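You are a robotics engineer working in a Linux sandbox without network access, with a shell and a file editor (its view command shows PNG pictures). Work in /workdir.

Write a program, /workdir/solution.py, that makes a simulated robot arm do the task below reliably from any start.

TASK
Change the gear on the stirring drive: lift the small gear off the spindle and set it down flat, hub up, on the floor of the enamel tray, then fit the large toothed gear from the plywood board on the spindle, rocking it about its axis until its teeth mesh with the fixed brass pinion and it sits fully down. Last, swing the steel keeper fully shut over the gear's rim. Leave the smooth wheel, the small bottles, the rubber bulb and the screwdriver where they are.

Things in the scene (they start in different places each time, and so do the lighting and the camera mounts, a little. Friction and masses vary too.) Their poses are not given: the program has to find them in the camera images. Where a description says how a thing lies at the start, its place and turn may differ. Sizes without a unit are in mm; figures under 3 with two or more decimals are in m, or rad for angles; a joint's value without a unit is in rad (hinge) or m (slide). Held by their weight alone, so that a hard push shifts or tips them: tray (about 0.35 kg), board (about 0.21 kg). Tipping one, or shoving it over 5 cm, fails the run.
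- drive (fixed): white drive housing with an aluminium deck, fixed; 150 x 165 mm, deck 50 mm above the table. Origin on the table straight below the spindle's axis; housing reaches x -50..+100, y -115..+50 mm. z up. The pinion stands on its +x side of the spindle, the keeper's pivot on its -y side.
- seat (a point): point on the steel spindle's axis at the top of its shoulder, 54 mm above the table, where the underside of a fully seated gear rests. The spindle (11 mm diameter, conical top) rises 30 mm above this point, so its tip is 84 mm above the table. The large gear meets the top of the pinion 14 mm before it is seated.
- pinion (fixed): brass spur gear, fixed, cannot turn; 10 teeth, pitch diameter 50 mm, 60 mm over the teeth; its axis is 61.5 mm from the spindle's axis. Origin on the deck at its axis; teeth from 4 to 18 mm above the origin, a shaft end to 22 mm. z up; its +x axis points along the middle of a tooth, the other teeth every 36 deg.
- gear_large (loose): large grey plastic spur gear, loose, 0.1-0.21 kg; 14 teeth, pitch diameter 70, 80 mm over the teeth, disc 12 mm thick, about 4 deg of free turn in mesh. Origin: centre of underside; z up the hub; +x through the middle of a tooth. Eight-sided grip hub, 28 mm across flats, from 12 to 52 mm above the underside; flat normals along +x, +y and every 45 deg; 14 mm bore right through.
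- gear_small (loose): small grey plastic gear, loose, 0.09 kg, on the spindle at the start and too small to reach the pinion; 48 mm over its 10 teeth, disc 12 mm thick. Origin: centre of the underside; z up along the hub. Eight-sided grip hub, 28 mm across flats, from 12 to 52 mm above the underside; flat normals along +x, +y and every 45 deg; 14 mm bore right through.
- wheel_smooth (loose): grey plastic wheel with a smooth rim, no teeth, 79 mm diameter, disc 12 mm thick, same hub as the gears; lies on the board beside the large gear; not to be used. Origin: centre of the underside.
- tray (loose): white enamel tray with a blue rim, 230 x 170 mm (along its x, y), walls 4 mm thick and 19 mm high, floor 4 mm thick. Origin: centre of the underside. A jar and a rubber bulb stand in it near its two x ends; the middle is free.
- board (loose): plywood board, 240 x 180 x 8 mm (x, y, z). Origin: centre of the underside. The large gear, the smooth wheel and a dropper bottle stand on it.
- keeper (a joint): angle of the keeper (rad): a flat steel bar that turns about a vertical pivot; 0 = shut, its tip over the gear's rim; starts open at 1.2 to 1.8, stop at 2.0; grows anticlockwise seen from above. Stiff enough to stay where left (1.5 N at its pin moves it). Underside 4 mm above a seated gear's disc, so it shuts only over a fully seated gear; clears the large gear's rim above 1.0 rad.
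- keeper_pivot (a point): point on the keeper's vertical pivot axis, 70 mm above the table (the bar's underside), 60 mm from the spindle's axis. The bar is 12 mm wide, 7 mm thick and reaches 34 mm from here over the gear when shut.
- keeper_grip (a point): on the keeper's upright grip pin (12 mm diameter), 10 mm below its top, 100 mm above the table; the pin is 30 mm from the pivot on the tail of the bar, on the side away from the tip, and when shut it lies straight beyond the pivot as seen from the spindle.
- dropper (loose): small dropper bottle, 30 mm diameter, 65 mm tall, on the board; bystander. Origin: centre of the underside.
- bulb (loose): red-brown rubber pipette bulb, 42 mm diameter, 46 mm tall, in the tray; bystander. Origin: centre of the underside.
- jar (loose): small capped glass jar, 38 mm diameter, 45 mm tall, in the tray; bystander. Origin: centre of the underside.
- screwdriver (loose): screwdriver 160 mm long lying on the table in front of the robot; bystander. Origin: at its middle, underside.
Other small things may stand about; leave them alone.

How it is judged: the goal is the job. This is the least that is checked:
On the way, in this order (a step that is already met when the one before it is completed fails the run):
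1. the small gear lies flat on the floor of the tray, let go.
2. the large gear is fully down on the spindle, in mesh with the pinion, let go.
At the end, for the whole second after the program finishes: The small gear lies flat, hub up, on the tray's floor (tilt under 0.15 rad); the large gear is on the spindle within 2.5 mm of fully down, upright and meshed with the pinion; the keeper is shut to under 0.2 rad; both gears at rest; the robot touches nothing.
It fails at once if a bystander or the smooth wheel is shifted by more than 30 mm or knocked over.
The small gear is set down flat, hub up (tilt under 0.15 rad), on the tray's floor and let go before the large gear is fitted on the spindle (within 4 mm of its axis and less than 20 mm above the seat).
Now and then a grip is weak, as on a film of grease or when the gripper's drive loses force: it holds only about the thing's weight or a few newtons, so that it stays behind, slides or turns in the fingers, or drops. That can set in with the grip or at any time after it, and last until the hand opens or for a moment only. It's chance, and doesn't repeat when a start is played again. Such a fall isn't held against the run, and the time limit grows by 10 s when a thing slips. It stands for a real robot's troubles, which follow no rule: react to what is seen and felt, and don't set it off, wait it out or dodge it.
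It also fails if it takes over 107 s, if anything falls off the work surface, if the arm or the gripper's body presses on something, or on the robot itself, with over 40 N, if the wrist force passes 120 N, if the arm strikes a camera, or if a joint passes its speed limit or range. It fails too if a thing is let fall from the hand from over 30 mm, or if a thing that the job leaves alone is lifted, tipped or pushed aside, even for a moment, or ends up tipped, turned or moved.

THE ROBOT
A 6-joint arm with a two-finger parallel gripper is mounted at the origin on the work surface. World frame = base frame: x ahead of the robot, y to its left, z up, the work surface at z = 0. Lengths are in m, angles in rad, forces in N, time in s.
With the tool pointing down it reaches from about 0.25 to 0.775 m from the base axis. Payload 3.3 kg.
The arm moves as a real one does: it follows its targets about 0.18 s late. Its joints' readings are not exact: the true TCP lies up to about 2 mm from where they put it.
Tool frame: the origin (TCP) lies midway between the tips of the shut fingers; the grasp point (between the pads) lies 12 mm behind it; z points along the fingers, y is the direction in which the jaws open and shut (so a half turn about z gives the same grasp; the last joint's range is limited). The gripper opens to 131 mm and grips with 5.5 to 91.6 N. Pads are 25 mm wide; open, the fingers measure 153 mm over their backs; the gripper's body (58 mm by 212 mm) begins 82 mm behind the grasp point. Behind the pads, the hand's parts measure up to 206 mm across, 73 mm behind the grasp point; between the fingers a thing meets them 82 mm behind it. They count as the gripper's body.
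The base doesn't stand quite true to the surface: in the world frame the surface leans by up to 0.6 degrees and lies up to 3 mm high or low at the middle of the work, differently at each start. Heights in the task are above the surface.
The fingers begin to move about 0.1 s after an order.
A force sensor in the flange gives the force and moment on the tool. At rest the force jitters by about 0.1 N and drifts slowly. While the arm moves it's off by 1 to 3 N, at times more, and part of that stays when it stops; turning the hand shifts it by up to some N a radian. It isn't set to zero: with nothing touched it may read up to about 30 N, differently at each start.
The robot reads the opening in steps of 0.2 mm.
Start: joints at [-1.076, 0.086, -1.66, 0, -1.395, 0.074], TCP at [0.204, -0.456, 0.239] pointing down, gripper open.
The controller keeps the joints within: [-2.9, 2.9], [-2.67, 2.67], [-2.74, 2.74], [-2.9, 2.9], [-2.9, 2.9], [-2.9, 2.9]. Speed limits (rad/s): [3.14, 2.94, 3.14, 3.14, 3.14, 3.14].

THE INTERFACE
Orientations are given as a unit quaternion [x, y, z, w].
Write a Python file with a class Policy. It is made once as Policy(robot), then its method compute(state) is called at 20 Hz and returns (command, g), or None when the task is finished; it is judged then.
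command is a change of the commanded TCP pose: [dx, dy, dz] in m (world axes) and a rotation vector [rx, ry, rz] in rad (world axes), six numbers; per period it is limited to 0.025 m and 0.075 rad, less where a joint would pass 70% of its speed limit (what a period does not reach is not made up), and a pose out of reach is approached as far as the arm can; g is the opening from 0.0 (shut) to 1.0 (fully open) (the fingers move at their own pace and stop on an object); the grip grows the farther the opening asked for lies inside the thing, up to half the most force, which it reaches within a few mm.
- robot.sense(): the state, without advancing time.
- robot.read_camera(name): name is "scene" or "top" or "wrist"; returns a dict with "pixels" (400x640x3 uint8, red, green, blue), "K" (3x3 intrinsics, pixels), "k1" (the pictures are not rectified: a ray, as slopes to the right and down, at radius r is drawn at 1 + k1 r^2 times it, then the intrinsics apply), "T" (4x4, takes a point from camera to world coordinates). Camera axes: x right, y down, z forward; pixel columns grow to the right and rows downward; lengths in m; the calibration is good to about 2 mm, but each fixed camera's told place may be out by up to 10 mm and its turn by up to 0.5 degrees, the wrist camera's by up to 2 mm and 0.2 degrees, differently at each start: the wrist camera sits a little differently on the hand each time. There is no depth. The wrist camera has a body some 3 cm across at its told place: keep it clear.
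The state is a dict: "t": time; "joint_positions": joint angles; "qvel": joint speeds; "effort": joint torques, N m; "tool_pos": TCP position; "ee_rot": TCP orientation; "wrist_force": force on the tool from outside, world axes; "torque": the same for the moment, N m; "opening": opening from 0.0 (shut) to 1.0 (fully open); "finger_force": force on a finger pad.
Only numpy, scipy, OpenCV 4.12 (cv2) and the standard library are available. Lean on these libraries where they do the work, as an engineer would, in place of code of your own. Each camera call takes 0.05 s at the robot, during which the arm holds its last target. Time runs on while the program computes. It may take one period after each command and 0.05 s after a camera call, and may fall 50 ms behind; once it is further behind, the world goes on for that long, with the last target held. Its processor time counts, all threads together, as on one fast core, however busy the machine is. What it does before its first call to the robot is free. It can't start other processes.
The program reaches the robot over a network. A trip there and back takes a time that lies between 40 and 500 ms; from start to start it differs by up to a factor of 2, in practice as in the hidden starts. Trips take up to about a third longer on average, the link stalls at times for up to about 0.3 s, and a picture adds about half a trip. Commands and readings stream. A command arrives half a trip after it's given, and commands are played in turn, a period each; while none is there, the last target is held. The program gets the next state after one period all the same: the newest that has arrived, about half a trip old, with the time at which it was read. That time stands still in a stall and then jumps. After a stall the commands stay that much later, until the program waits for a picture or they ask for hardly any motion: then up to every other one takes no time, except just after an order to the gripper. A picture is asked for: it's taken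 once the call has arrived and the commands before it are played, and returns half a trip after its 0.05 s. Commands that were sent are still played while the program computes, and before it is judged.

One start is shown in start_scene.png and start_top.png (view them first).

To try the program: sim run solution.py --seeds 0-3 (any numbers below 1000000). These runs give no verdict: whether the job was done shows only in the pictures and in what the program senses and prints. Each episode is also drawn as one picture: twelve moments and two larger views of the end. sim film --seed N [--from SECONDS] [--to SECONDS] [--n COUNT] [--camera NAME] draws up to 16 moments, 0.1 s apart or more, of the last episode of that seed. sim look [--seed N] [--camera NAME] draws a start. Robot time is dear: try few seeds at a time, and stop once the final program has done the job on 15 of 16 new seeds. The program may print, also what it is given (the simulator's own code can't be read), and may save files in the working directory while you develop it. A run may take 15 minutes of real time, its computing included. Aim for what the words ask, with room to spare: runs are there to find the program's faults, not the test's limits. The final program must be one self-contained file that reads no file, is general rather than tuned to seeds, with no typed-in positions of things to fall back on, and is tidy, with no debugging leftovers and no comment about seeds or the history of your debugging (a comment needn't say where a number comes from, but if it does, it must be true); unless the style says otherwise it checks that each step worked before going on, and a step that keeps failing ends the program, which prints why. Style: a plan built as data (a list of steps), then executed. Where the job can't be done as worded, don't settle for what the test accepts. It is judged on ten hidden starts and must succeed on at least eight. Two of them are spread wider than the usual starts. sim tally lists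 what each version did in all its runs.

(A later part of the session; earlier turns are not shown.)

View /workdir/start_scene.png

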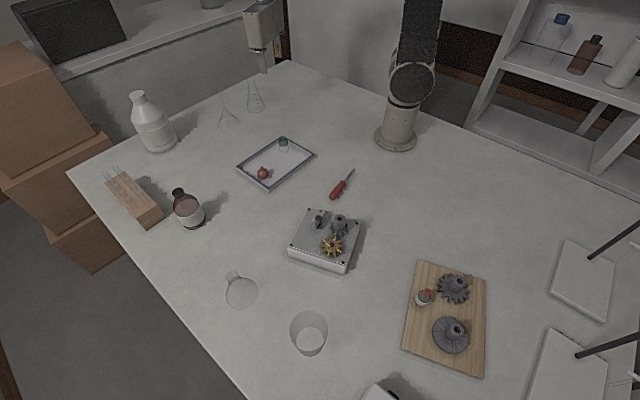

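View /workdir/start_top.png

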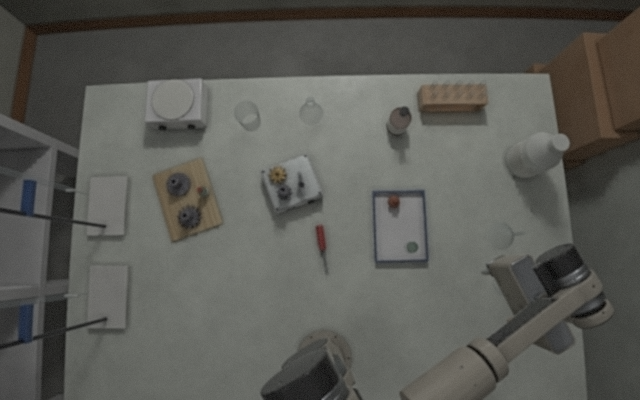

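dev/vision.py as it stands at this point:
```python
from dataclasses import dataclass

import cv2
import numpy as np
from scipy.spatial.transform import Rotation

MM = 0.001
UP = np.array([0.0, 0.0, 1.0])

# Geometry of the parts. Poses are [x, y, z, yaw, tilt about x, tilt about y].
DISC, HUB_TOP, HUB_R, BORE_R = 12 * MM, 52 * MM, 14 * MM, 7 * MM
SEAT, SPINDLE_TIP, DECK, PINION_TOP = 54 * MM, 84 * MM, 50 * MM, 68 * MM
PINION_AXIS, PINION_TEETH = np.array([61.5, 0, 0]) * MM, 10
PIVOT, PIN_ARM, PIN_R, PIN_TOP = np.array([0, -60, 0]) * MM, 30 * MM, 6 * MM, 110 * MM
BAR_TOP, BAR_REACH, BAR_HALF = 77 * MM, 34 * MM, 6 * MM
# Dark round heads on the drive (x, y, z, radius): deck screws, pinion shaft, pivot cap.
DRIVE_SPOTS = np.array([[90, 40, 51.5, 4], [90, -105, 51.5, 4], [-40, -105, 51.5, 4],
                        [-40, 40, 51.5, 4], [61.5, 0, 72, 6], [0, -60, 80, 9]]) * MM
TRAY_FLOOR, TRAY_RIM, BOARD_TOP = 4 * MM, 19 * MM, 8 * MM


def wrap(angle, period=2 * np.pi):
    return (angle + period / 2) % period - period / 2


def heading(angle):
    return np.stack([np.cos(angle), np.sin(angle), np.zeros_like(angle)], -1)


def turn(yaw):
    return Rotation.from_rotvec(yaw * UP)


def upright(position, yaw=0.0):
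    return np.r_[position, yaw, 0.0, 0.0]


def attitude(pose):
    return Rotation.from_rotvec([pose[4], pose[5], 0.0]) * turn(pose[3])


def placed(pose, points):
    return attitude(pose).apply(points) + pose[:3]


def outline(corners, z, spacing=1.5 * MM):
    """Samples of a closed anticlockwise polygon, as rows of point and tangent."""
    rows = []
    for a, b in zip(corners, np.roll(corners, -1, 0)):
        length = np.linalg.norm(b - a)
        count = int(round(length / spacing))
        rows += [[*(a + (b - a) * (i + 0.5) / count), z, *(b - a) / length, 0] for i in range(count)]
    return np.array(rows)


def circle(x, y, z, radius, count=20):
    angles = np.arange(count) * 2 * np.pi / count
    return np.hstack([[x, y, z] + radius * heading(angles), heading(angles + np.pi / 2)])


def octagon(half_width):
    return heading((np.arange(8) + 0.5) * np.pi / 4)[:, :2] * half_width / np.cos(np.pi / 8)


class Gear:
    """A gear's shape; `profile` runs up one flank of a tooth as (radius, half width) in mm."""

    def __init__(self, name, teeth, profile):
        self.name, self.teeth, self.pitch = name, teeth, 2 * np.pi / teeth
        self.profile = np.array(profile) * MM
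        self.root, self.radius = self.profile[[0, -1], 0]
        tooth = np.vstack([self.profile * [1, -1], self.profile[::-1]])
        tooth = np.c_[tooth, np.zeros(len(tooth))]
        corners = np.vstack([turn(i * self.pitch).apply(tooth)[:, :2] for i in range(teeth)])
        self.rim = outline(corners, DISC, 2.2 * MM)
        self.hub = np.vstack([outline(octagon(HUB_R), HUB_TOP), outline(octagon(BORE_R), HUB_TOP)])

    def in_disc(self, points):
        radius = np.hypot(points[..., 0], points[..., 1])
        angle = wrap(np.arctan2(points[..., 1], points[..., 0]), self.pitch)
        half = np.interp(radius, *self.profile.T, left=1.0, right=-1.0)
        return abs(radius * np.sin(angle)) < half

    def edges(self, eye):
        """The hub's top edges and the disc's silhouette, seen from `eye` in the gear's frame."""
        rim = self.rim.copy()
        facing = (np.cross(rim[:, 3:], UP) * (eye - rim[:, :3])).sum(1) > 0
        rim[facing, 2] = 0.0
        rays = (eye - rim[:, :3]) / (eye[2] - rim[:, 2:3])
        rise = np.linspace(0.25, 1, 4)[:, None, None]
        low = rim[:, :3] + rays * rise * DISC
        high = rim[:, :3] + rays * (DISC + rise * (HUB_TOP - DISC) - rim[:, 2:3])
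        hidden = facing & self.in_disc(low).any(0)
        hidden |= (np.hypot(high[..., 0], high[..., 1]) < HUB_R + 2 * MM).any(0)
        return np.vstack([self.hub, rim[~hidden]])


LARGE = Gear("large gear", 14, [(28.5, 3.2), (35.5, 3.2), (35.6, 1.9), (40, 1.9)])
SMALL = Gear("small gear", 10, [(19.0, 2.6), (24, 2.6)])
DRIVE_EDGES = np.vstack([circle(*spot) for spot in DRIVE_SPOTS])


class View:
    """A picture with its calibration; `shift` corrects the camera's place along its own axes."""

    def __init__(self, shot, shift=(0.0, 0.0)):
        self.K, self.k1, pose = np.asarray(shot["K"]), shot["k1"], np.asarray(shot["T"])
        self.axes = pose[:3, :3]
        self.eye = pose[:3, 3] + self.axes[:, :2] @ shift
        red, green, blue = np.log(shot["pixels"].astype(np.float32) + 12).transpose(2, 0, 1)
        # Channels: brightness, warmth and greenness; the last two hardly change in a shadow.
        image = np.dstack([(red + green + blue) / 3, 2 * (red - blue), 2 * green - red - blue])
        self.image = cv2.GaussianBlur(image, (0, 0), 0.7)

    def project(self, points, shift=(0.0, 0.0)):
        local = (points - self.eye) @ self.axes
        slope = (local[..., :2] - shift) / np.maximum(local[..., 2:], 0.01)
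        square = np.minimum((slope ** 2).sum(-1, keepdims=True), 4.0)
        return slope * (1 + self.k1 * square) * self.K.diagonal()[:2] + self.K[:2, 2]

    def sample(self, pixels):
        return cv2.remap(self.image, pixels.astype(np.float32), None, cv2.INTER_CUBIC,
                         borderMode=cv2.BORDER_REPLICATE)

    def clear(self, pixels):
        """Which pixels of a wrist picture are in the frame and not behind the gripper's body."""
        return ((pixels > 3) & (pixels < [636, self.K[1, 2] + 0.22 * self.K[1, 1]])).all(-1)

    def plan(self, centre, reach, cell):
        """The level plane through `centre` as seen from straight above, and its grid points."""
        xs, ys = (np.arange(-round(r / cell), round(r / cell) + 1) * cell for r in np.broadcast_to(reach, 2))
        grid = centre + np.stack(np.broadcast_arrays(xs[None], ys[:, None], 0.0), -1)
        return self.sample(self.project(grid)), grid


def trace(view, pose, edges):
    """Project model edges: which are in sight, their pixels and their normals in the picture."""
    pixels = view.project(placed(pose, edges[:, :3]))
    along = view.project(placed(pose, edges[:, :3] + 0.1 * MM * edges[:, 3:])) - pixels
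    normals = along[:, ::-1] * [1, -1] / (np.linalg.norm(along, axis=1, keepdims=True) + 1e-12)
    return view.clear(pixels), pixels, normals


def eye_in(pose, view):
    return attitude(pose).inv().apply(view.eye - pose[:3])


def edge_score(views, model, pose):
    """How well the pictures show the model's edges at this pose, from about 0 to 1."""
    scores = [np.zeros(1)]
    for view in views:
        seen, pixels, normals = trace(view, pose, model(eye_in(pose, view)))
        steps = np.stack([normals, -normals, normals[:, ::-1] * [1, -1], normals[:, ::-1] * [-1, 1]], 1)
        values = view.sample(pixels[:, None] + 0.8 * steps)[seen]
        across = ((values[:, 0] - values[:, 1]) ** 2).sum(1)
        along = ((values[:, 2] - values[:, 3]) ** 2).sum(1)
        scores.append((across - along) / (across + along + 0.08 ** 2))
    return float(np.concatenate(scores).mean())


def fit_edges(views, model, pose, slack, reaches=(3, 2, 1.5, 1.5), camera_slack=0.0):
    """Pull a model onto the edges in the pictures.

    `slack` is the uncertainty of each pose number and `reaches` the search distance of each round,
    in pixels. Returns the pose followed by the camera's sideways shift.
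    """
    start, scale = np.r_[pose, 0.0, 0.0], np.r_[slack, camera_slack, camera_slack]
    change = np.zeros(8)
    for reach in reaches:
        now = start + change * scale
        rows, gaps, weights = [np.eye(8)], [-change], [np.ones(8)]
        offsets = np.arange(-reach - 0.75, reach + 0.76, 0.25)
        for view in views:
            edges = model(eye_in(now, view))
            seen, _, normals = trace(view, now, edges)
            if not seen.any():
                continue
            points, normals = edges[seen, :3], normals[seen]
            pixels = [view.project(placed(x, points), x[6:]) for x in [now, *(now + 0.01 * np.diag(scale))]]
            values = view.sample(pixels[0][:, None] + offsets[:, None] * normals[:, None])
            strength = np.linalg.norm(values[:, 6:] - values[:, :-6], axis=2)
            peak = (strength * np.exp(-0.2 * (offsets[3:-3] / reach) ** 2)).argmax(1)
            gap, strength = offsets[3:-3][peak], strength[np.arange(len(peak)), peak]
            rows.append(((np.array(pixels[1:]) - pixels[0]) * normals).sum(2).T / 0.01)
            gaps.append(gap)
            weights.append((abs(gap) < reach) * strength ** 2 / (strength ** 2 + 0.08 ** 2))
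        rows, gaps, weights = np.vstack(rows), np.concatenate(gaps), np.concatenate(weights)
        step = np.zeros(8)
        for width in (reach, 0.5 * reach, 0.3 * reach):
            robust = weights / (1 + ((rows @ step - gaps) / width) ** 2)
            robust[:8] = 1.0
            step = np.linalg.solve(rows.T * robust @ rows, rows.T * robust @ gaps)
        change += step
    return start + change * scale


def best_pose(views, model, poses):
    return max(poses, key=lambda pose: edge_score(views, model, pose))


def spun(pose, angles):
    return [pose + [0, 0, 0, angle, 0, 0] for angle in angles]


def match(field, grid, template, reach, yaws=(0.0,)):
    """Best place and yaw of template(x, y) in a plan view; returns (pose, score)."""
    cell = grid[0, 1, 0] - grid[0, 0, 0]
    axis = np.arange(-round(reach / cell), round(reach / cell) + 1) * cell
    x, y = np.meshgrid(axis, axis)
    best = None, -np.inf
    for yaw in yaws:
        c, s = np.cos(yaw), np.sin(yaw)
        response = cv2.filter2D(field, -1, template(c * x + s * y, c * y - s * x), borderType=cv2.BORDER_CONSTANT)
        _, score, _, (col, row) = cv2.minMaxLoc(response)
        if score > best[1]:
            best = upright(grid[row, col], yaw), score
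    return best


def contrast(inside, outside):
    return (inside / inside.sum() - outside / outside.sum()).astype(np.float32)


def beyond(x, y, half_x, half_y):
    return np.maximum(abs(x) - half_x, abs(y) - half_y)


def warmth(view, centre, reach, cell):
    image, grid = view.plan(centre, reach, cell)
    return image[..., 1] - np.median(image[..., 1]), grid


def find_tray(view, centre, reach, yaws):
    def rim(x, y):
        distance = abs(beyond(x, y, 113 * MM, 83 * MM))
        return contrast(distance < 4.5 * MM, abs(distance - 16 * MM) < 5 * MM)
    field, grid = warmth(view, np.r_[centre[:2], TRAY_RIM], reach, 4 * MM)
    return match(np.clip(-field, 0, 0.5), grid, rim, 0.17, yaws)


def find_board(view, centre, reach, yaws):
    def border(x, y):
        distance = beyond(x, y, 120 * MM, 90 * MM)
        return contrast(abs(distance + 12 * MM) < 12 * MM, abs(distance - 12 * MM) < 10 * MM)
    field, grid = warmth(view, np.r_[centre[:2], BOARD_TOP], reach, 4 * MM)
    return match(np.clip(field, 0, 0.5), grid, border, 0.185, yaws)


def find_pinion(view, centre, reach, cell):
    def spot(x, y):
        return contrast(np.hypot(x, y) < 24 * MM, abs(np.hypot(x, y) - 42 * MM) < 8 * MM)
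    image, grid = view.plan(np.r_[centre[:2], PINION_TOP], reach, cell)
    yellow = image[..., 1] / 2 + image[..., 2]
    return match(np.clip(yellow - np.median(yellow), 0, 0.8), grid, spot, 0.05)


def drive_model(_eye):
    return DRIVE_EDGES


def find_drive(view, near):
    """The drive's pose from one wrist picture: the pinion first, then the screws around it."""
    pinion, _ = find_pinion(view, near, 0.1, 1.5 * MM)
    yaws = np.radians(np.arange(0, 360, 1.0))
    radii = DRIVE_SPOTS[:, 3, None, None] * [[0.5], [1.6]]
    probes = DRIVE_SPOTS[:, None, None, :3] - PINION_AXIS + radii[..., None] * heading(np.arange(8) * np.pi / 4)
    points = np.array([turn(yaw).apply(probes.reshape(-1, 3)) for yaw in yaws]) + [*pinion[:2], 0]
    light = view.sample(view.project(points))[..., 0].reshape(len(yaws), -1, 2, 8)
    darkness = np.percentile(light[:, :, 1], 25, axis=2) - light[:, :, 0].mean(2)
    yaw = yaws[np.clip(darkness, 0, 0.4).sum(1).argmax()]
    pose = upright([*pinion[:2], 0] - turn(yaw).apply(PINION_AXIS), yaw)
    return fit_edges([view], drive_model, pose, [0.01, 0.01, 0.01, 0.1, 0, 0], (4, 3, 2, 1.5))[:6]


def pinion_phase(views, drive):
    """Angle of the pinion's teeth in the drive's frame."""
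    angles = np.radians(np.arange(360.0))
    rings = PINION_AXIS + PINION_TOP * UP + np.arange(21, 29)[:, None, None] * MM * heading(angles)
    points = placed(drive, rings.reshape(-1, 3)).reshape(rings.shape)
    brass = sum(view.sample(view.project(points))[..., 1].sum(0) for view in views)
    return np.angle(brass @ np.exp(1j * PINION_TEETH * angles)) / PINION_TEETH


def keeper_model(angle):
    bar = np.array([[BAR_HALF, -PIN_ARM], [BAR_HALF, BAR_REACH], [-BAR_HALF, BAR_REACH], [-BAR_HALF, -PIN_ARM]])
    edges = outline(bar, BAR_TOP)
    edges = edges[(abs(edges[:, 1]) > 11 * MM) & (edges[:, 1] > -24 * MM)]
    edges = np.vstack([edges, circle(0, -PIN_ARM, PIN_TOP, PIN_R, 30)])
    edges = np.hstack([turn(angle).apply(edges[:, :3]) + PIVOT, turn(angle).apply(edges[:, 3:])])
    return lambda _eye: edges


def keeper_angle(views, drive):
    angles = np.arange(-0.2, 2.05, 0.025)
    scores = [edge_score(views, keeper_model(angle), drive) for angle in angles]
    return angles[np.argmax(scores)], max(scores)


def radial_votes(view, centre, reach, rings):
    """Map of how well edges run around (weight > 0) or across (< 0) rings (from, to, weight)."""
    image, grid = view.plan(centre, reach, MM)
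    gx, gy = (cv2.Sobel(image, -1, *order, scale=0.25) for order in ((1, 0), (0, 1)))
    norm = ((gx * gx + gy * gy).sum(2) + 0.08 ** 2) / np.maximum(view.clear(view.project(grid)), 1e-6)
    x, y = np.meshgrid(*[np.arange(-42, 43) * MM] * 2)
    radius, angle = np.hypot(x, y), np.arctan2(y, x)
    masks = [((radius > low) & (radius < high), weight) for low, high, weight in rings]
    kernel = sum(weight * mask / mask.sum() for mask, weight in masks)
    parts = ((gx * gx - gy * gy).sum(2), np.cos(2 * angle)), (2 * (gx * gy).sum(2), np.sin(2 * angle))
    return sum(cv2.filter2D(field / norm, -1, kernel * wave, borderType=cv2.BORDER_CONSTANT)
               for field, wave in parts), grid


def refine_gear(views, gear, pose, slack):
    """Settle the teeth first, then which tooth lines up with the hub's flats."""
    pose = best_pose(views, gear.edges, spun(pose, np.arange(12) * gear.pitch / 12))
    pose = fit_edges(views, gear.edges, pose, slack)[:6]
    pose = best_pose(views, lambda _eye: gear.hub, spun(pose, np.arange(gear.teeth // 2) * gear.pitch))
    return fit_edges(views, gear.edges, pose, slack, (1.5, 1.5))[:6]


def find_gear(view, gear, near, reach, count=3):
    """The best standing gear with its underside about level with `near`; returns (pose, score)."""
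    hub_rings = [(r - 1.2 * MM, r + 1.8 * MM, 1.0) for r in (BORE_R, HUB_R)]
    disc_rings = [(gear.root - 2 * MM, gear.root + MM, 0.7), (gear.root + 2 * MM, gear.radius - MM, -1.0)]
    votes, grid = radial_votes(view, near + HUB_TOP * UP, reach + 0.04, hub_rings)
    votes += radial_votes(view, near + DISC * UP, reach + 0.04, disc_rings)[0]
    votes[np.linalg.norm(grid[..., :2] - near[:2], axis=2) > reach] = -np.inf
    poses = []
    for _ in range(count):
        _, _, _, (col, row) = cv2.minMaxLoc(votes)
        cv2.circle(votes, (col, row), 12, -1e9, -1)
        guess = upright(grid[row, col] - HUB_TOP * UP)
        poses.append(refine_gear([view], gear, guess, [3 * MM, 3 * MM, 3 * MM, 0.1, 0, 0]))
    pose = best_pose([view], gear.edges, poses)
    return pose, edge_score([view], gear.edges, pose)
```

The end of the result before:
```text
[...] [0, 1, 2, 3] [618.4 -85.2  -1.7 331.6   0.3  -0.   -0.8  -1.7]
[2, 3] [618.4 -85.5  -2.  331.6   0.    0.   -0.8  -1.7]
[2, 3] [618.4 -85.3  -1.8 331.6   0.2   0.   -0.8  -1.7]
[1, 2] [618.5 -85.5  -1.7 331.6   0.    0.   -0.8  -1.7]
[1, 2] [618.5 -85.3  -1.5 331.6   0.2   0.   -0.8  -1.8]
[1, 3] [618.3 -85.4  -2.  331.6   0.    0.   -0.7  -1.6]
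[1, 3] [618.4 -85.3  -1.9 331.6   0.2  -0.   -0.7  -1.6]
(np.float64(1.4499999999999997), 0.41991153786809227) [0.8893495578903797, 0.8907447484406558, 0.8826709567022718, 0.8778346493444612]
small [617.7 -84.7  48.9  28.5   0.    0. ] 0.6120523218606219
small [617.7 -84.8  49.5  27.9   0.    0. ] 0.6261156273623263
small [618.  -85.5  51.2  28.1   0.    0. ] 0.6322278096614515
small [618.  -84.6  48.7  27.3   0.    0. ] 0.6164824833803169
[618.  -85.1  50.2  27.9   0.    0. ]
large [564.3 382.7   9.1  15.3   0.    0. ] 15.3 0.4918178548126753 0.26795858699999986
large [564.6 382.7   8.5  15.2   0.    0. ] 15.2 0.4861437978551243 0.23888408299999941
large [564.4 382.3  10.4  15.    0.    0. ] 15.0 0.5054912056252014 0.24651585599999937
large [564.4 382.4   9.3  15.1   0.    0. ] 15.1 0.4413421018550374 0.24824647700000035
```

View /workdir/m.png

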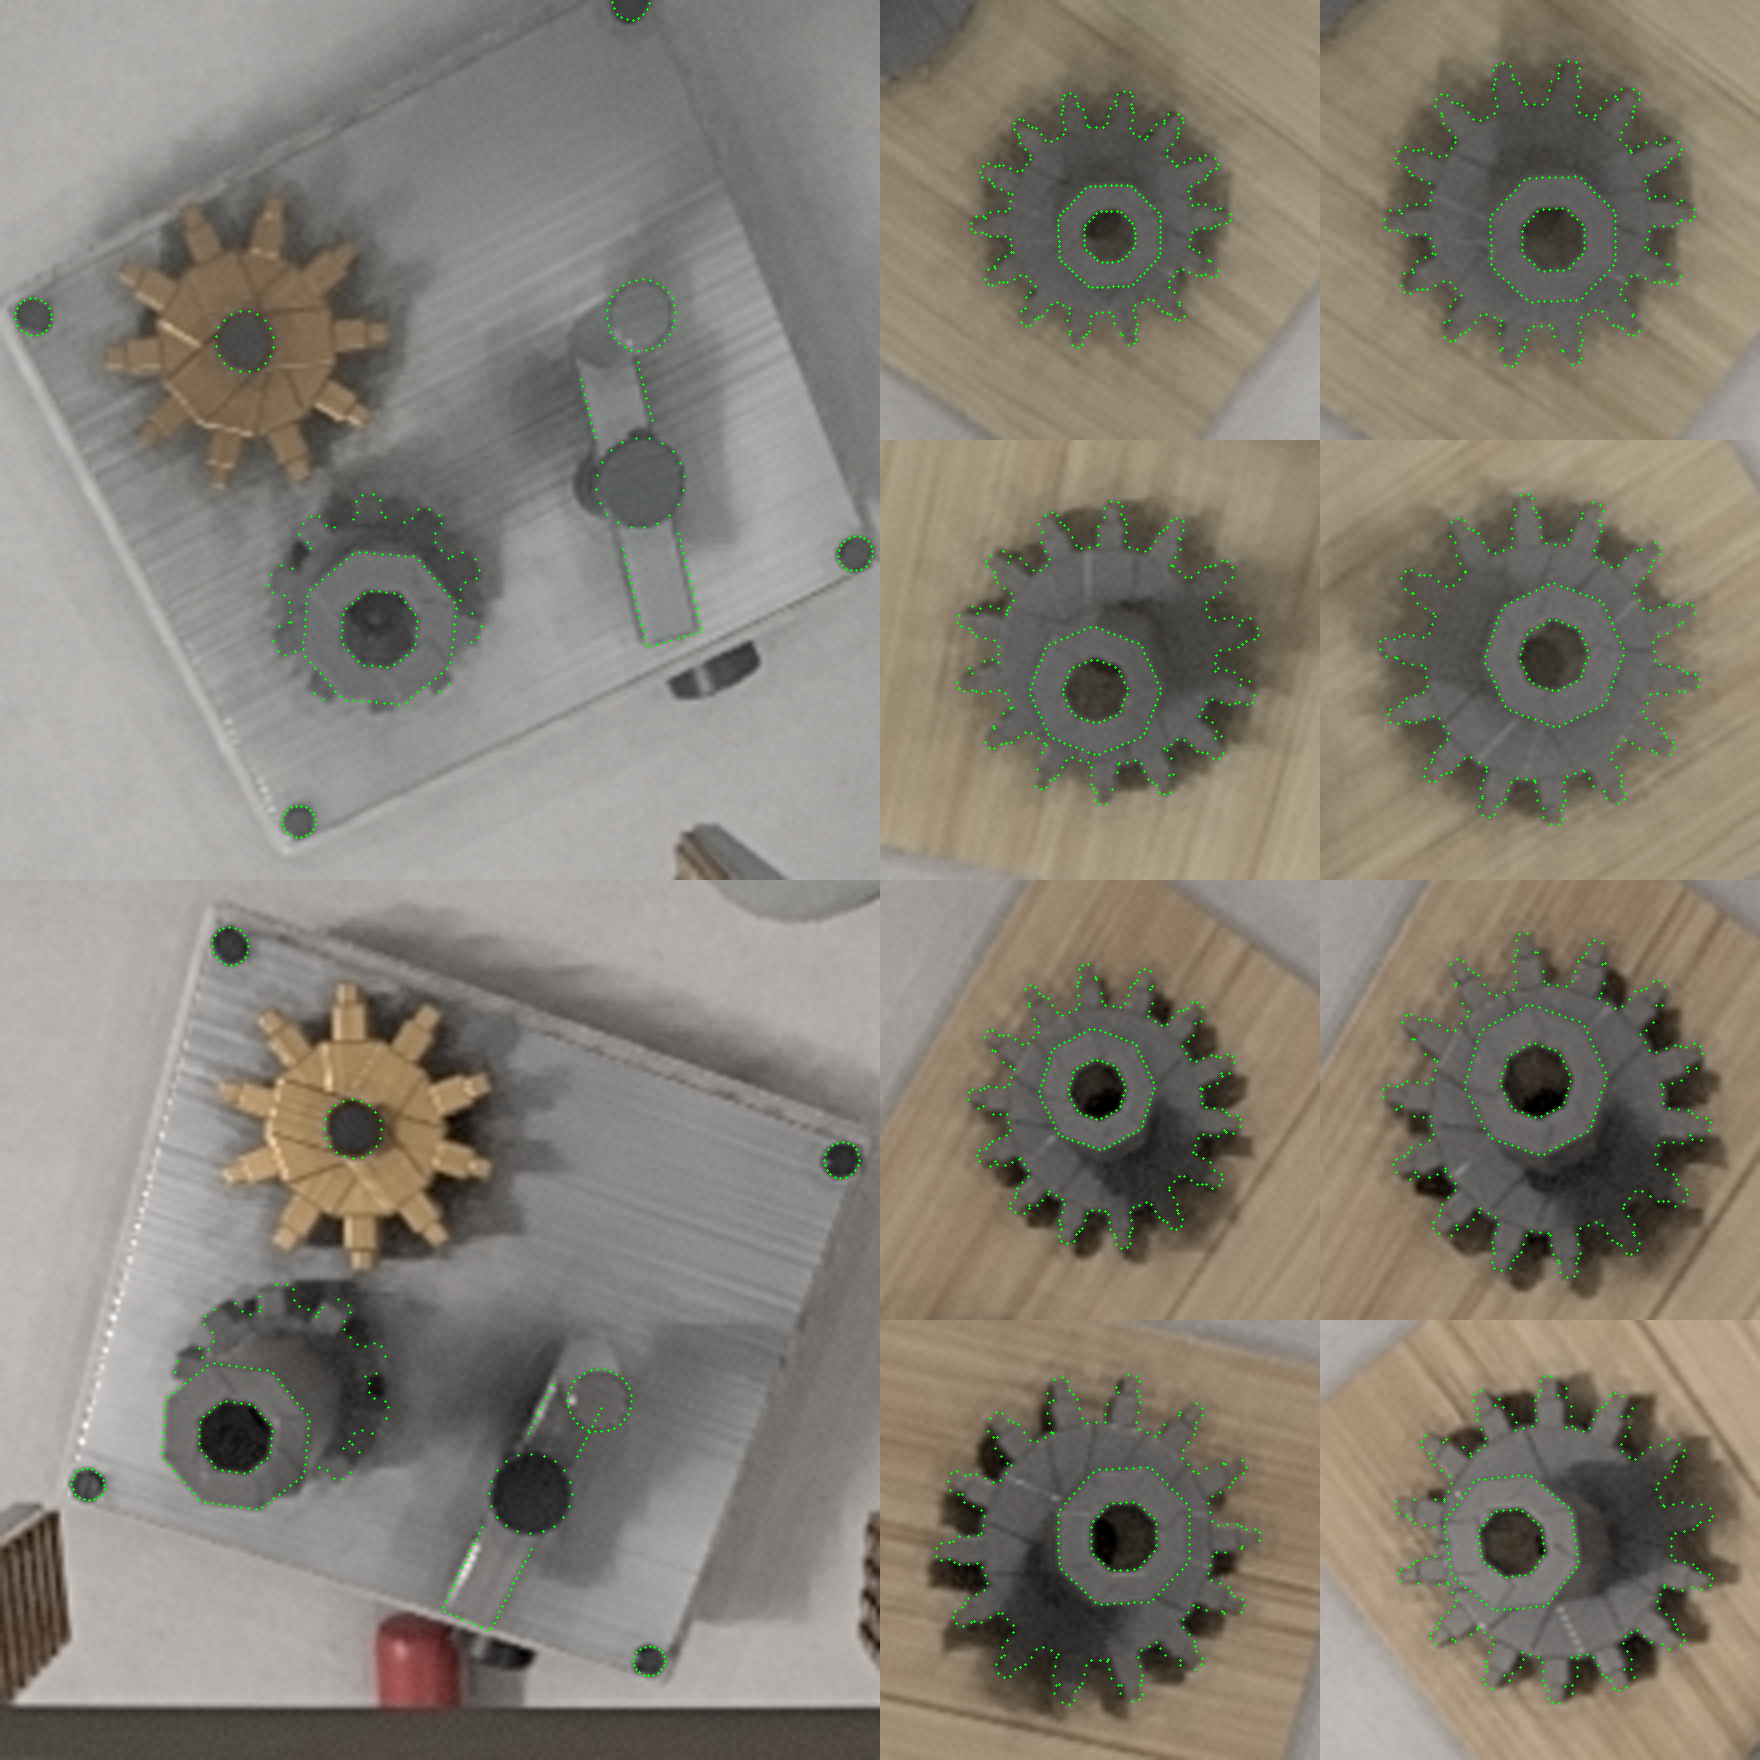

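```bash
cd /workdir; cat > dev/motion.py <<'E'


# ---------------------------------------------------------------------------- the arm

PERIOD = 0.05
JAW_SPAN = 131 * MM
FLIP = Rotation.from_rotvec([np.pi, 0, 0])  # a hand pose without tilt points straight down


class StepFailed(Exception):
    """A step did not work and may be tried again."""


class Arm:
    """Motion primitives. Each is a generator that yields one command per period."""

    def __init__(self, state):
        self.state, self.jaws = state, JAW_SPAN
        self.holding = False
        self.target = upright(state["tool_pos"])
        self.target = self.pose()

    def pose(self):
        """The measured hand pose, its yaw counted like the target's."""
        return pose_of(self.state["tool_pos"], Rotation.from_quat(self.state["ee_rot"]) * FLIP, self.target[3])

    def force(self):
        return np.array(self.state["wrist_force"])

    def opening(self):
        return self.state["opening"] * JAW_SPAN

    def command(self, target):
        spin = (attitude(target) * attitude(self.target).inv()).as_rotvec()
        step, self.target = target[:3] - self.target[:3], np.array(target)
        yield np.r_[step, spin]
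        if self.holding and self.opening() < 2 * HUB_R - 3 * MM:
            self.holding = False
            raise StepFailed("the gear slipped out of the fingers")

    def wait(self, seconds):
        for _ in range(round(seconds / PERIOD)):
            yield from self.command(self.target)

    def tare(self):
        """The force reading at rest."""
        readings = []
        for _ in range(3):
            yield from self.wait(PERIOD)
            readings.append(self.force())
        return np.mean(readings, 0)

    def settle(self):
        """Wait until the arm has come to rest at its target."""
        for _ in range(30):
            yield from self.wait(PERIOD)
            error = abs(self.pose() - self.target)
            if abs(self.state["qvel"]).max() < 0.02 and error[:3].max() < 1.5 * MM and error[3:].max() < 0.01:
                return
        self.target = self.pose()

    def move(self, goal, speed=0.3, limit=25.0, settle=True):
        """Move in a straight line; back off and fail if the hand meets more than `limit` newtons."""
        start, zero = self.target, self.force()
        way = goal - start
        length = np.linalg.norm(way[:3])
        seconds = max(np.pi / 2 * length / speed, np.pi / 2 * np.linalg.norm(way[3:]) / 1.3, 1.8 * length ** 0.5)
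        for share in np.linspace(0, np.pi, int(seconds / PERIOD) + 3)[1:]:
            yield from self.command(start + way * (1 - np.cos(share)) / 2)
            if np.linalg.norm(self.force() - zero) > limit:
                yield from self.retract(self.pose() - way * 3 * MM / max(length, 3 * MM))
                raise StepFailed("the hand ran into something")
        if settle:
            yield from self.settle()

    def retract(self, goal):
        """Take the target back to `goal` as quickly as the controller allows."""
        count = 1 + int(max(np.linalg.norm((goal - self.target)[:3]) / 0.015,
                            np.linalg.norm((goal - self.target)[3:]) / 0.05))
        for pose in np.linspace(self.target, goal, count + 1)[1:]:
            yield from self.command(pose)
        yield from self.wait(0.4)

    def travel(self, goal, height, speed=0.3):
        """Go to `goal`, crossing no lower than `height`."""
        if self.target[2] < height - 5 * MM:
            yield from self.move(at_height(self.target, height), speed, settle=False)
        if goal[2] < height - 5 * MM:
            yield from self.move(at_height(goal, height), speed, settle=False)
        yield from self.move(goal, speed)

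    def set_jaws(self, width):
        """Open or close the fingers and wait until they have stopped."""
        self.jaws = width
        widths = [self.opening()]
        while len(widths) < 30:
            yield from self.wait(PERIOD)
            widths.append(self.opening())
            moved = abs(widths[-1] - widths[0]) > 2 * MM
            if abs(widths[-1] - width) < MM or (moved and len(widths) > 4 and np.ptp(widths[-4:]) < 0.3 * MM):
                return

    def touch_down(self, depth, speed=0.012, threshold=5.0):
        """Sink by at most `depth` until something pushes back; returns whether it did."""
        zero = yield from self.tare()
        for _ in range(int(depth / speed / PERIOD)):
            yield from self.command(raised(self.target, -speed * PERIOD))
            if self.force()[2] - zero[2] > threshold:
                yield from self.command(at_height(self.target, self.pose()[2]))
                return True
        return False


# ---------------------------------------------------------------------------- the job

GRIP_HEIGHT = 21 * MM  # fingertips above a gear's underside
JAWS_CLEAR, JAWS_GRIP = 48 * MM, 18 * MM
SAFE_HEIGHT = 0.145  # fingertips and a held gear pass over everything on the drive
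LOOK_AHEAD = 0.06  # the wrist camera looks straight down this far ahead of the fingertips
WORK_AREA = np.array([0.47, 0.0, 0.0]), (0.33, 0.62)  # centre and half sizes of the arm's reach
ATTEMPTS = 4


def bearing(point):
    return np.arctan2(point[1], point[0])


def nearest(angle, period, wish):
    return wish + wrap(angle - wish, period)


class Job:
    """The steps of the gear change and what is known about the scene."""

    def __init__(self, robot, arm):
        self.robot, self.arm = robot, arm
        self.camera_shift = np.zeros(2)
        self.tray = self.board = self.pinion = self.drive = None
        self.mesh_yaw = self.keeper = self.grasp = None
        self.gears = {}

    def picture(self):
        return View(self.robot.read_camera("wrist"), self.camera_shift)

    def table_height(self, point):
        normal = attitude(self.drive).apply(UP)
        return self.drive[2] - (point[:2] - self.drive[:2]) @ normal[:2] / normal[2]

    def on_table(self, point, height):
        return np.r_[point[:2], self.table_height(point) + height]

    def go_above(self, point, yaw, height=SAFE_HEIGHT):
        """Put the wrist camera above a point."""
        yield from self.arm.travel(upright([*(point[:2] - LOOK_AHEAD * heading(yaw)[:2]), height], yaw), height, 0.4)

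    # -- finding things

    def survey(self):
        view = View(self.robot.read_camera("top"))
        yaws = np.radians(np.arange(0, 180, 10))
        self.tray, tray_score = find_tray(view, *WORK_AREA, yaws)
        self.board, board_score = find_board(view, *WORK_AREA, yaws)
        self.pinion, pinion_score = find_pinion(view, *WORK_AREA, 4 * MM)
        note("survey", self.tray, self.board, self.pinion, tray_score, board_score, pinion_score)
        yield from self.arm.wait(PERIOD)
        if tray_score < 0.02 or board_score < 0.1 or pinion_score < 0.1:
            raise StepFailed("the top camera does not show the tray, the board and the pinion")

    def measure_drive(self):
        """Two views with the hand turned give both the drive's pose and the camera's offset."""
        shots, centre = [], self.pinion[:3] - 0.03 * heading(bearing(self.pinion))
        for swing in (-0.9, 0.3):
            yield from self.go_above(centre, bearing(centre) + swing, 0.2 if not shots else SAFE_HEIGHT)
            shots.append(self.robot.read_camera("wrist"))
            drive = find_drive(View(shots[-1]), self.pinion)
            centre = placed(drive, np.array([20, -25, 0]) * MM)
        fitted = fit_edges([View(shot) for shot in shots], drive_model, drive,
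                           [0.01, 0.01, 0.01, 0.1, 0.005, 0.005], (5, 4, 3, 2, 1.5, 1.5), 2 * MM)
        views = [View(shot, fitted[6:]) for shot in shots]
        score = min(edge_score([view], drive_model, fitted[:6]) for view in views)
        note("drive", fitted, score)
        if score < 0.45:
            raise StepFailed("the drive is not recognised")
        self.drive, self.camera_shift = fitted[:6], fitted[6:]
        # A gap of the gear has to face the pinion's nearest tooth.
        tooth = wrap(pinion_phase(views, self.drive) - np.pi, 2 * np.pi / PINION_TEETH)
        self.mesh_yaw = self.drive[3] - tooth * PINION_TEETH / LARGE.teeth + LARGE.pitch / 2
        self.keeper, score = keeper_angle(views, self.drive)
        note("keeper", self.keeper, score)
        top_camera_error = (placed(self.drive, PINION_AXIS) - self.pinion[:3])[:2]
        self.tray[:2] += top_camera_error
        self.board[:2] += top_camera_error
        self.gears[SMALL], score = find_gear(views[-1], SMALL, self.seat(), 5 * MM, 1)
        note("small", self.gears[SMALL], score)

    def seat(self):
        return placed(self.drive, SEAT * UP)

    def look_at_gear(self, gear, near, reach):
        yield from self.go_above(near, nearest(self.arm.target[3], 2 * np.pi, bearing(near)).clip(
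            bearing(near) - 1.6, bearing(near) + 1.6))
        pose, score = find_gear(self.picture(), gear, near, reach)
        note("look", gear.name, pose, score)
        if score < 0.25:
            raise StepFailed(f"the {gear.name} is not seen")
        self.gears[gear] = pose
        return pose

    def look_in_hand(self, gear):
        """Measure how the gear sits in the fingers."""
        view, hand = self.picture(), self.arm.pose()
        pose, score = find_held(view, gear, hand, compose(hand, self.grasp))
        self.grasp = compose(inverse(hand), pose)
        note("held", gear.name, self.grasp, score)
        return view

    def hand_for(self, pose):
        """The hand pose that puts the held gear at `pose`."""
        hand = compose(pose, inverse(self.grasp))
        hand[3] = nearest(hand[3], 2 * np.pi, bearing(hand))
        return hand

    # -- handling the gears

    def pick(self, gear):
        arm, pose = self.arm, self.gears[gear]
        hand = compose(pose, upright(GRIP_HEIGHT * UP))
        wish = bearing(pose)
        if np.linalg.norm(pose[:2] - self.drive[:2]) < 0.05:
            wish = nearest(self.drive[3], np.pi, wish)
        hand[3] = nearest(pose[3], np.pi / 4, wish)
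        arm.jaws = JAWS_CLEAR
        yield from arm.travel(raised(hand, 45 * MM), hand[2] + 45 * MM)
        yield from arm.move(hand, 0.08, 12.0)
        yield from arm.set_jaws(JAWS_GRIP)
        note("gripped", arm.opening(), arm.state["finger_force"])
        if not 2 * HUB_R - 2 * MM < arm.opening() < 2 * HUB_R + 4 * MM:
            raise StepFailed("the fingers did not close on the hub")
        arm.holding = True
        self.grasp = upright(-GRIP_HEIGHT * UP, pose[3] - hand[3])
        yield from arm.move(raised(arm.target, 35 * MM), 0.07, settle=False)
        yield from arm.move(at_height(arm.target, SAFE_HEIGHT))
        self.look_in_hand(gear)

    def release(self):
        self.arm.holding = False
        yield from self.arm.set_jaws(JAWS_CLEAR)
        yield from self.arm.move(at_height(self.arm.target, SAFE_HEIGHT), 0.2, settle=False)
        self.arm.jaws = JAW_SPAN

    def stow_small_gear(self):
        arm = self.arm
        yield from self.pick(SMALL)
        yaw = nearest(self.tray[3], np.pi, bearing(self.tray))
        yield from arm.move(upright([*self.tray[:2], SAFE_HEIGHT], yaw))
        view = self.look_in_hand(SMALL)
        self.tray, score = find_tray(view, self.tray, 0.16, self.tray[3] + np.radians(np.arange(-9, 10, 3)))
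        note("tray", self.tray, score)
        spot = self.on_table(self.tray, TRAY_FLOOR)
        yield from arm.move(self.hand_for(upright(spot + 8 * MM * UP, yaw + self.grasp[3])), 0.2)
        touched = yield from arm.touch_down(25 * MM)
        note("touch", touched, compose(arm.pose(), self.grasp), spot)
        yield from self.release()
        yield from self.look_at_gear(SMALL, spot, 0.03)

    def fit_large_gear(self):
        arm = self.arm
        yield from self.look_at_gear(LARGE, self.on_table(self.board, BOARD_TOP), 0.12)
        yield from self.pick(LARGE)
        wish = nearest(self.drive[3], np.pi, bearing(self.drive))

        def seated():
            return self.hand_for(upright(self.seat(), nearest(self.mesh_yaw, LARGE.pitch, wish + self.grasp[3])))
        yield from arm.move(at_height(seated(), SAFE_HEIGHT))
        self.look_in_hand(LARGE)
        goal = seated()
        yield from arm.move(raised(goal, 36 * MM), 0.15)
        touched = yield from arm.touch_down(45 * MM)
        note("touch", touched, arm.pose() - goal)
        yield from self.release()
        yield from self.look_at_gear(LARGE, self.seat(), 0.02)
        note("seat", self.seat(), self.mesh_yaw)

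    def shut_keeper(self):
        arm = self.arm
        across = nearest(self.drive[3] - np.pi / 2 + 0.75, np.pi, bearing(self.drive)) - 0.75

        def at_pin(angle):
            pin = PIVOT + PIN_ARM * heading(angle - np.pi / 2) + 90 * MM * UP
            return upright(placed(self.drive, pin), across + angle)
        arm.jaws = 32 * MM
        yield from arm.travel(raised(at_pin(self.keeper), 30 * MM), SAFE_HEIGHT)
        yield from arm.move(at_pin(self.keeper), 0.08, 12.0)
        yield from arm.set_jaws(2 * PIN_R + 1.5 * MM)
        zero = yield from arm.tare()
        for angle in np.r_[np.arange(self.keeper, 0.25, -0.04), np.arange(0.25, -0.1, -0.015)]:
            yield from arm.command(at_pin(angle))
            if np.linalg.norm(arm.force() - zero) > 10:
                note("stop", angle, arm.pose()[3] - across)
                yield from arm.retract(arm.pose())
                break
        yield from arm.wait(0.4)
        yield from arm.set_jaws(32 * MM)
        yield from arm.move(at_height(arm.target, SAFE_HEIGHT), 0.2, settle=False)
        arm.jaws = JAW_SPAN
        yield from self.go_above(placed(self.drive, PIVOT), arm.target[3])
        note("keeper", *keeper_angle([self.picture()], self.drive))


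PLAN = [
    ("find the tray, the board and the drive", Job.survey),
    ("measure the drive", Job.measure_drive),
    ("move the small gear to the tray", Job.stow_small_gear),
    ("fit the large gear", Job.fit_large_gear),
    ("shut the keeper", Job.shut_keeper),
]


class Policy:
    def __init__(self, robot):
        self.arm = Arm(robot.sense())
        self.job = Job(robot, self.arm)
        self.commands = self.execute()

    def execute(self):
        for name, action in PLAN:
            try:
                yield from action(self.job)
            except StepFailed as failure:
                print(name, failure)
                return

    def compute(self, state):
        self.arm.state = state
        command = next(self.commands, None)
        return None if command is None else (command, self.arm.jaws / JAW_SPAN)
E
python3 - <<'E'
s=open('/workdir/dev/vision.py').read()
s=s.replace('''def outline(''','''def pose_of(position, rotation, yaw_near=0.0):
    """Split a rotation into a yaw and the tilt that follows it."""
    axis = rotation.apply(UP)
    tilt = np.cross(UP, axis) / np.sinc(np.arccos(np.clip(axis[2], -0.9999, 1)) / np.pi)
    yaw = (Rotation.from_rotvec(-tilt) * rotation).as_rotvec()[2]
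    return np.r_[position, yaw_near + wrap(yaw - yaw_near), tilt[:2]]


def compose(outer, inner):
    return pose_of(placed(outer, inner[:3]), attitude(outer) * attitude(inner), outer[3] + inner[3])


def inverse(pose):
    back = attitude(pose).inv()
    return pose_of(-back.apply(pose[:3]), back, -pose[3])


def raised(pose, rise):
    return pose + [0, 0, rise, 0, 0, 0]


def at_height(pose, z):
    return raised(pose, z - pose[2])


def outline(''',1)
s+='''

def find_held(view, gear, hand, expected):
    """The pose of a gear in the fingers, from the side of it that the wrist camera sees."""
    ahead = (attitude(expected).inv() * attitude(hand)).apply([1.0, 0, 0])

    def model(eye):
        edges = gear.edges(eye)
        return edges[edges[:, :3] @ eye * 0 + edges[:, :3] @ ahead > np.where(edges[:, 2] > DISC, -9 * MM, 4 * MM)]
    pose = fit_edges([view], model, expected, [2 * MM, 2 * MM, 3 * MM, 0.05, 0.01, 0.01])[:6]
    return pose, edge_score([view], model, pose)
'''
open('/workdir/dev/vision.py','w').write(s)
E
cat > dev/log.py <<'E'


import pickle as _pk, os as _os
np.set_printoptions(precision=1,suppress=True,linewidth=200)
_L={'shots':[],'st':[],'notes':[]}
def note(*a):
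    f=lambda x:(x*np.array([1e3,1e3,1e3,57.3,57.3,57.3,1e3,1e3])[:len(x)] if isinstance(x,np.ndarray) else round(float(x),4) if isinstance(x,(float,np.floating)) else x)
    t=_L['st'][-1][0]['t'] if _L['st'] else 0
    _L['notes'].append((t,len(_L['shots'])-1,a)); print('%.1f'%t,*map(f,a))
class _R:
    def __init__(s,r): s.r=r
    def sense(s): return s.r.sense()
    def read_camera(s,n):
        d=s.r.read_camera(n); _L['shots'].append(dict(d,name=n,st=s.r.sense())); return d
_P=Policy
class Policy(_P):
    def __init__(s,r):
        _P.__init__(s,_R(r)); s.id='%s_%04x'%(TAG,int.from_bytes(_os.urandom(2),'big')); print('log',s.id)
    def compute(s,st):
        _L['st'].append((st,s.arm.target.copy(),s.arm.jaws))
        try: c=_P.compute(s,st)
        except Exception:
            import traceback; print(traceback.format_exc()); c=None
        if c is None or st['t']>105 and len(_L['st'])%40==0: _pk.dump(_L,open('data/%s.pkl'%s.id,'wb'))
        return c
E
cat > dev/build.sh <<'E'
cd /workdir; (cat dev/vision.py dev/motion.py; echo "TAG='$1'"; cat dev/log.py $2) > dev/run.py
E
sh dev/build.sh a; sim run dev/run.py --seeds 3-4
```

```text
seed 3: ran (48.52 s, 1.12 s of it while the program computed)
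  peaks (forces smoothed over 0.04 s; joint_speed as a share of its limit): {'wrist_N': 26.29, 'joint_speed': 0.42}
  printed:
    log a_20b3
    0.0 survey [534. 348.  19.   0.   0.   0.] [ 482. -420.    8.  150.    0.    0.] [670. -76.  68.   0.   0.   0.] 0.171 0.3679 0.4688
    5.7 drive [610.  -73.1  -0.7   5.4   0.2  -0.2  -0.4  -0.6] 0.8725
    5.7 keeper 1.475 0.4424
    5.7 small [609.4 -73.1  52.1  12.5   0.    0. ] 0.6091
    8.8 gripped 0.0276 45.8005
    10.5 held small gear [ -1.3   0.8 -22.4  -0.5  -0.1  -0.1] 0.5228
    13.6 held small gear [ -1.1   1.  -23.4  -0.3  -0.1  -0.4] 0.6089
    13.6 tray [535.2 356.7  19.   -3.    0.    0. ] 0.287
    16.7 touch True [535.3 356.5   0.9  -0.3   0.   -0. ] [535.2 356.7   4.5]
    19.1 look small gear [536.  356.6   1.7  -0.4   0.    0. ] 0.5723
    22.9 look large gear [ 531.7 -413.2    5.6  139.     0.     0. ] 0.5482
    26.8 gripped 0.0276 45.7505
    28.6 held large gear [ -1.    0.9 -23.4 180.1   0.3  -0.1] 0.6703
    31.2 held large gear [ -0.2   1.  -23.  180.2   0.    0.1] 0.6345
    35.9 touch True [ 0.1 -0.1 -1.2 -0.   0.  -0.1]
    38.1 look large gear [610.6 -73.6  53.8   1.3   0.    0. ] 0.537
    38.1 seat [609.8 -73.3  53.3] 0.474
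    46.7 keeper -0.0 0.5135
seed 4: ran (48.98 s, 1.16 s of it while the program computed)
  peaks (forces smoothed over 0.04 s; joint_speed as a share of its limit): {'wrist_N': 41.82, 'joint_speed': 0.43}
  printed:
    log a_c623
    0.0 survey [ 534. -276.   19.   10.    0.    0.] [522. 236.   8.   0.   0.   0.] [538. -24.  68.   0.   0.   0.] 0.1472 0.3566 0.4814
    5.9 drive [492.    2.5   1.5 331.    0.    0.1  -0.4  -0.2] 0.8026
    5.9 keeper 1.45 0.4657
    5.9 small [492.1   2.8  53.5 142.    0.    0. ] 0.5827
    9.9 gripped 0.0276 45.7942
    11.6 held small gear [ -1.    0.5 -23.7 180.5  -0.1   0.4] 0.6013
    14.1 held small gear [ -1.2   0.2 -24.  180.6  -0.2   0.4] 0.7448
    14.1 tray [ 541.8 -279.3   19.     7.     0.     0. ] 0.246
    17.4 touch True [ 542.  -279.5    1.4  190.6    0.    -0.1] [ 541.8 -279.3    5.1]
    19.9 look small gear [ 543.8 -278.5    4.6   10.3    0.     0. ] 0.5701
    22.8 look large gear [590.1 245.3   7.1 141.6   0.    0. ] 0.4432
    26.6 gripped 0.0276 45.7989
    28.6 held large gear [ -1.5   0.9 -23.5 135.    0.1   0.2] 0.6726
    30.7 held large gear [ -1.3   0.3 -24.3 135.    0.1   0.4] 0.5919
    35.9 touch False [ 0.1 -0.2 -2.5  0.  -0.  -0. ]
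    38.3 look large gear [493.    2.1  55.5  95.    0.    0. ] 0.422
    38.3 seat [492.1   2.5  55.5] 6.1469
    47.1 keeper -0.025 0.3673
seed 3 drawn, picture: /workdir/pics/film_7_3.png
seed 4 drawn, picture: /workdir/pics/film_7_4.png
2 run
```

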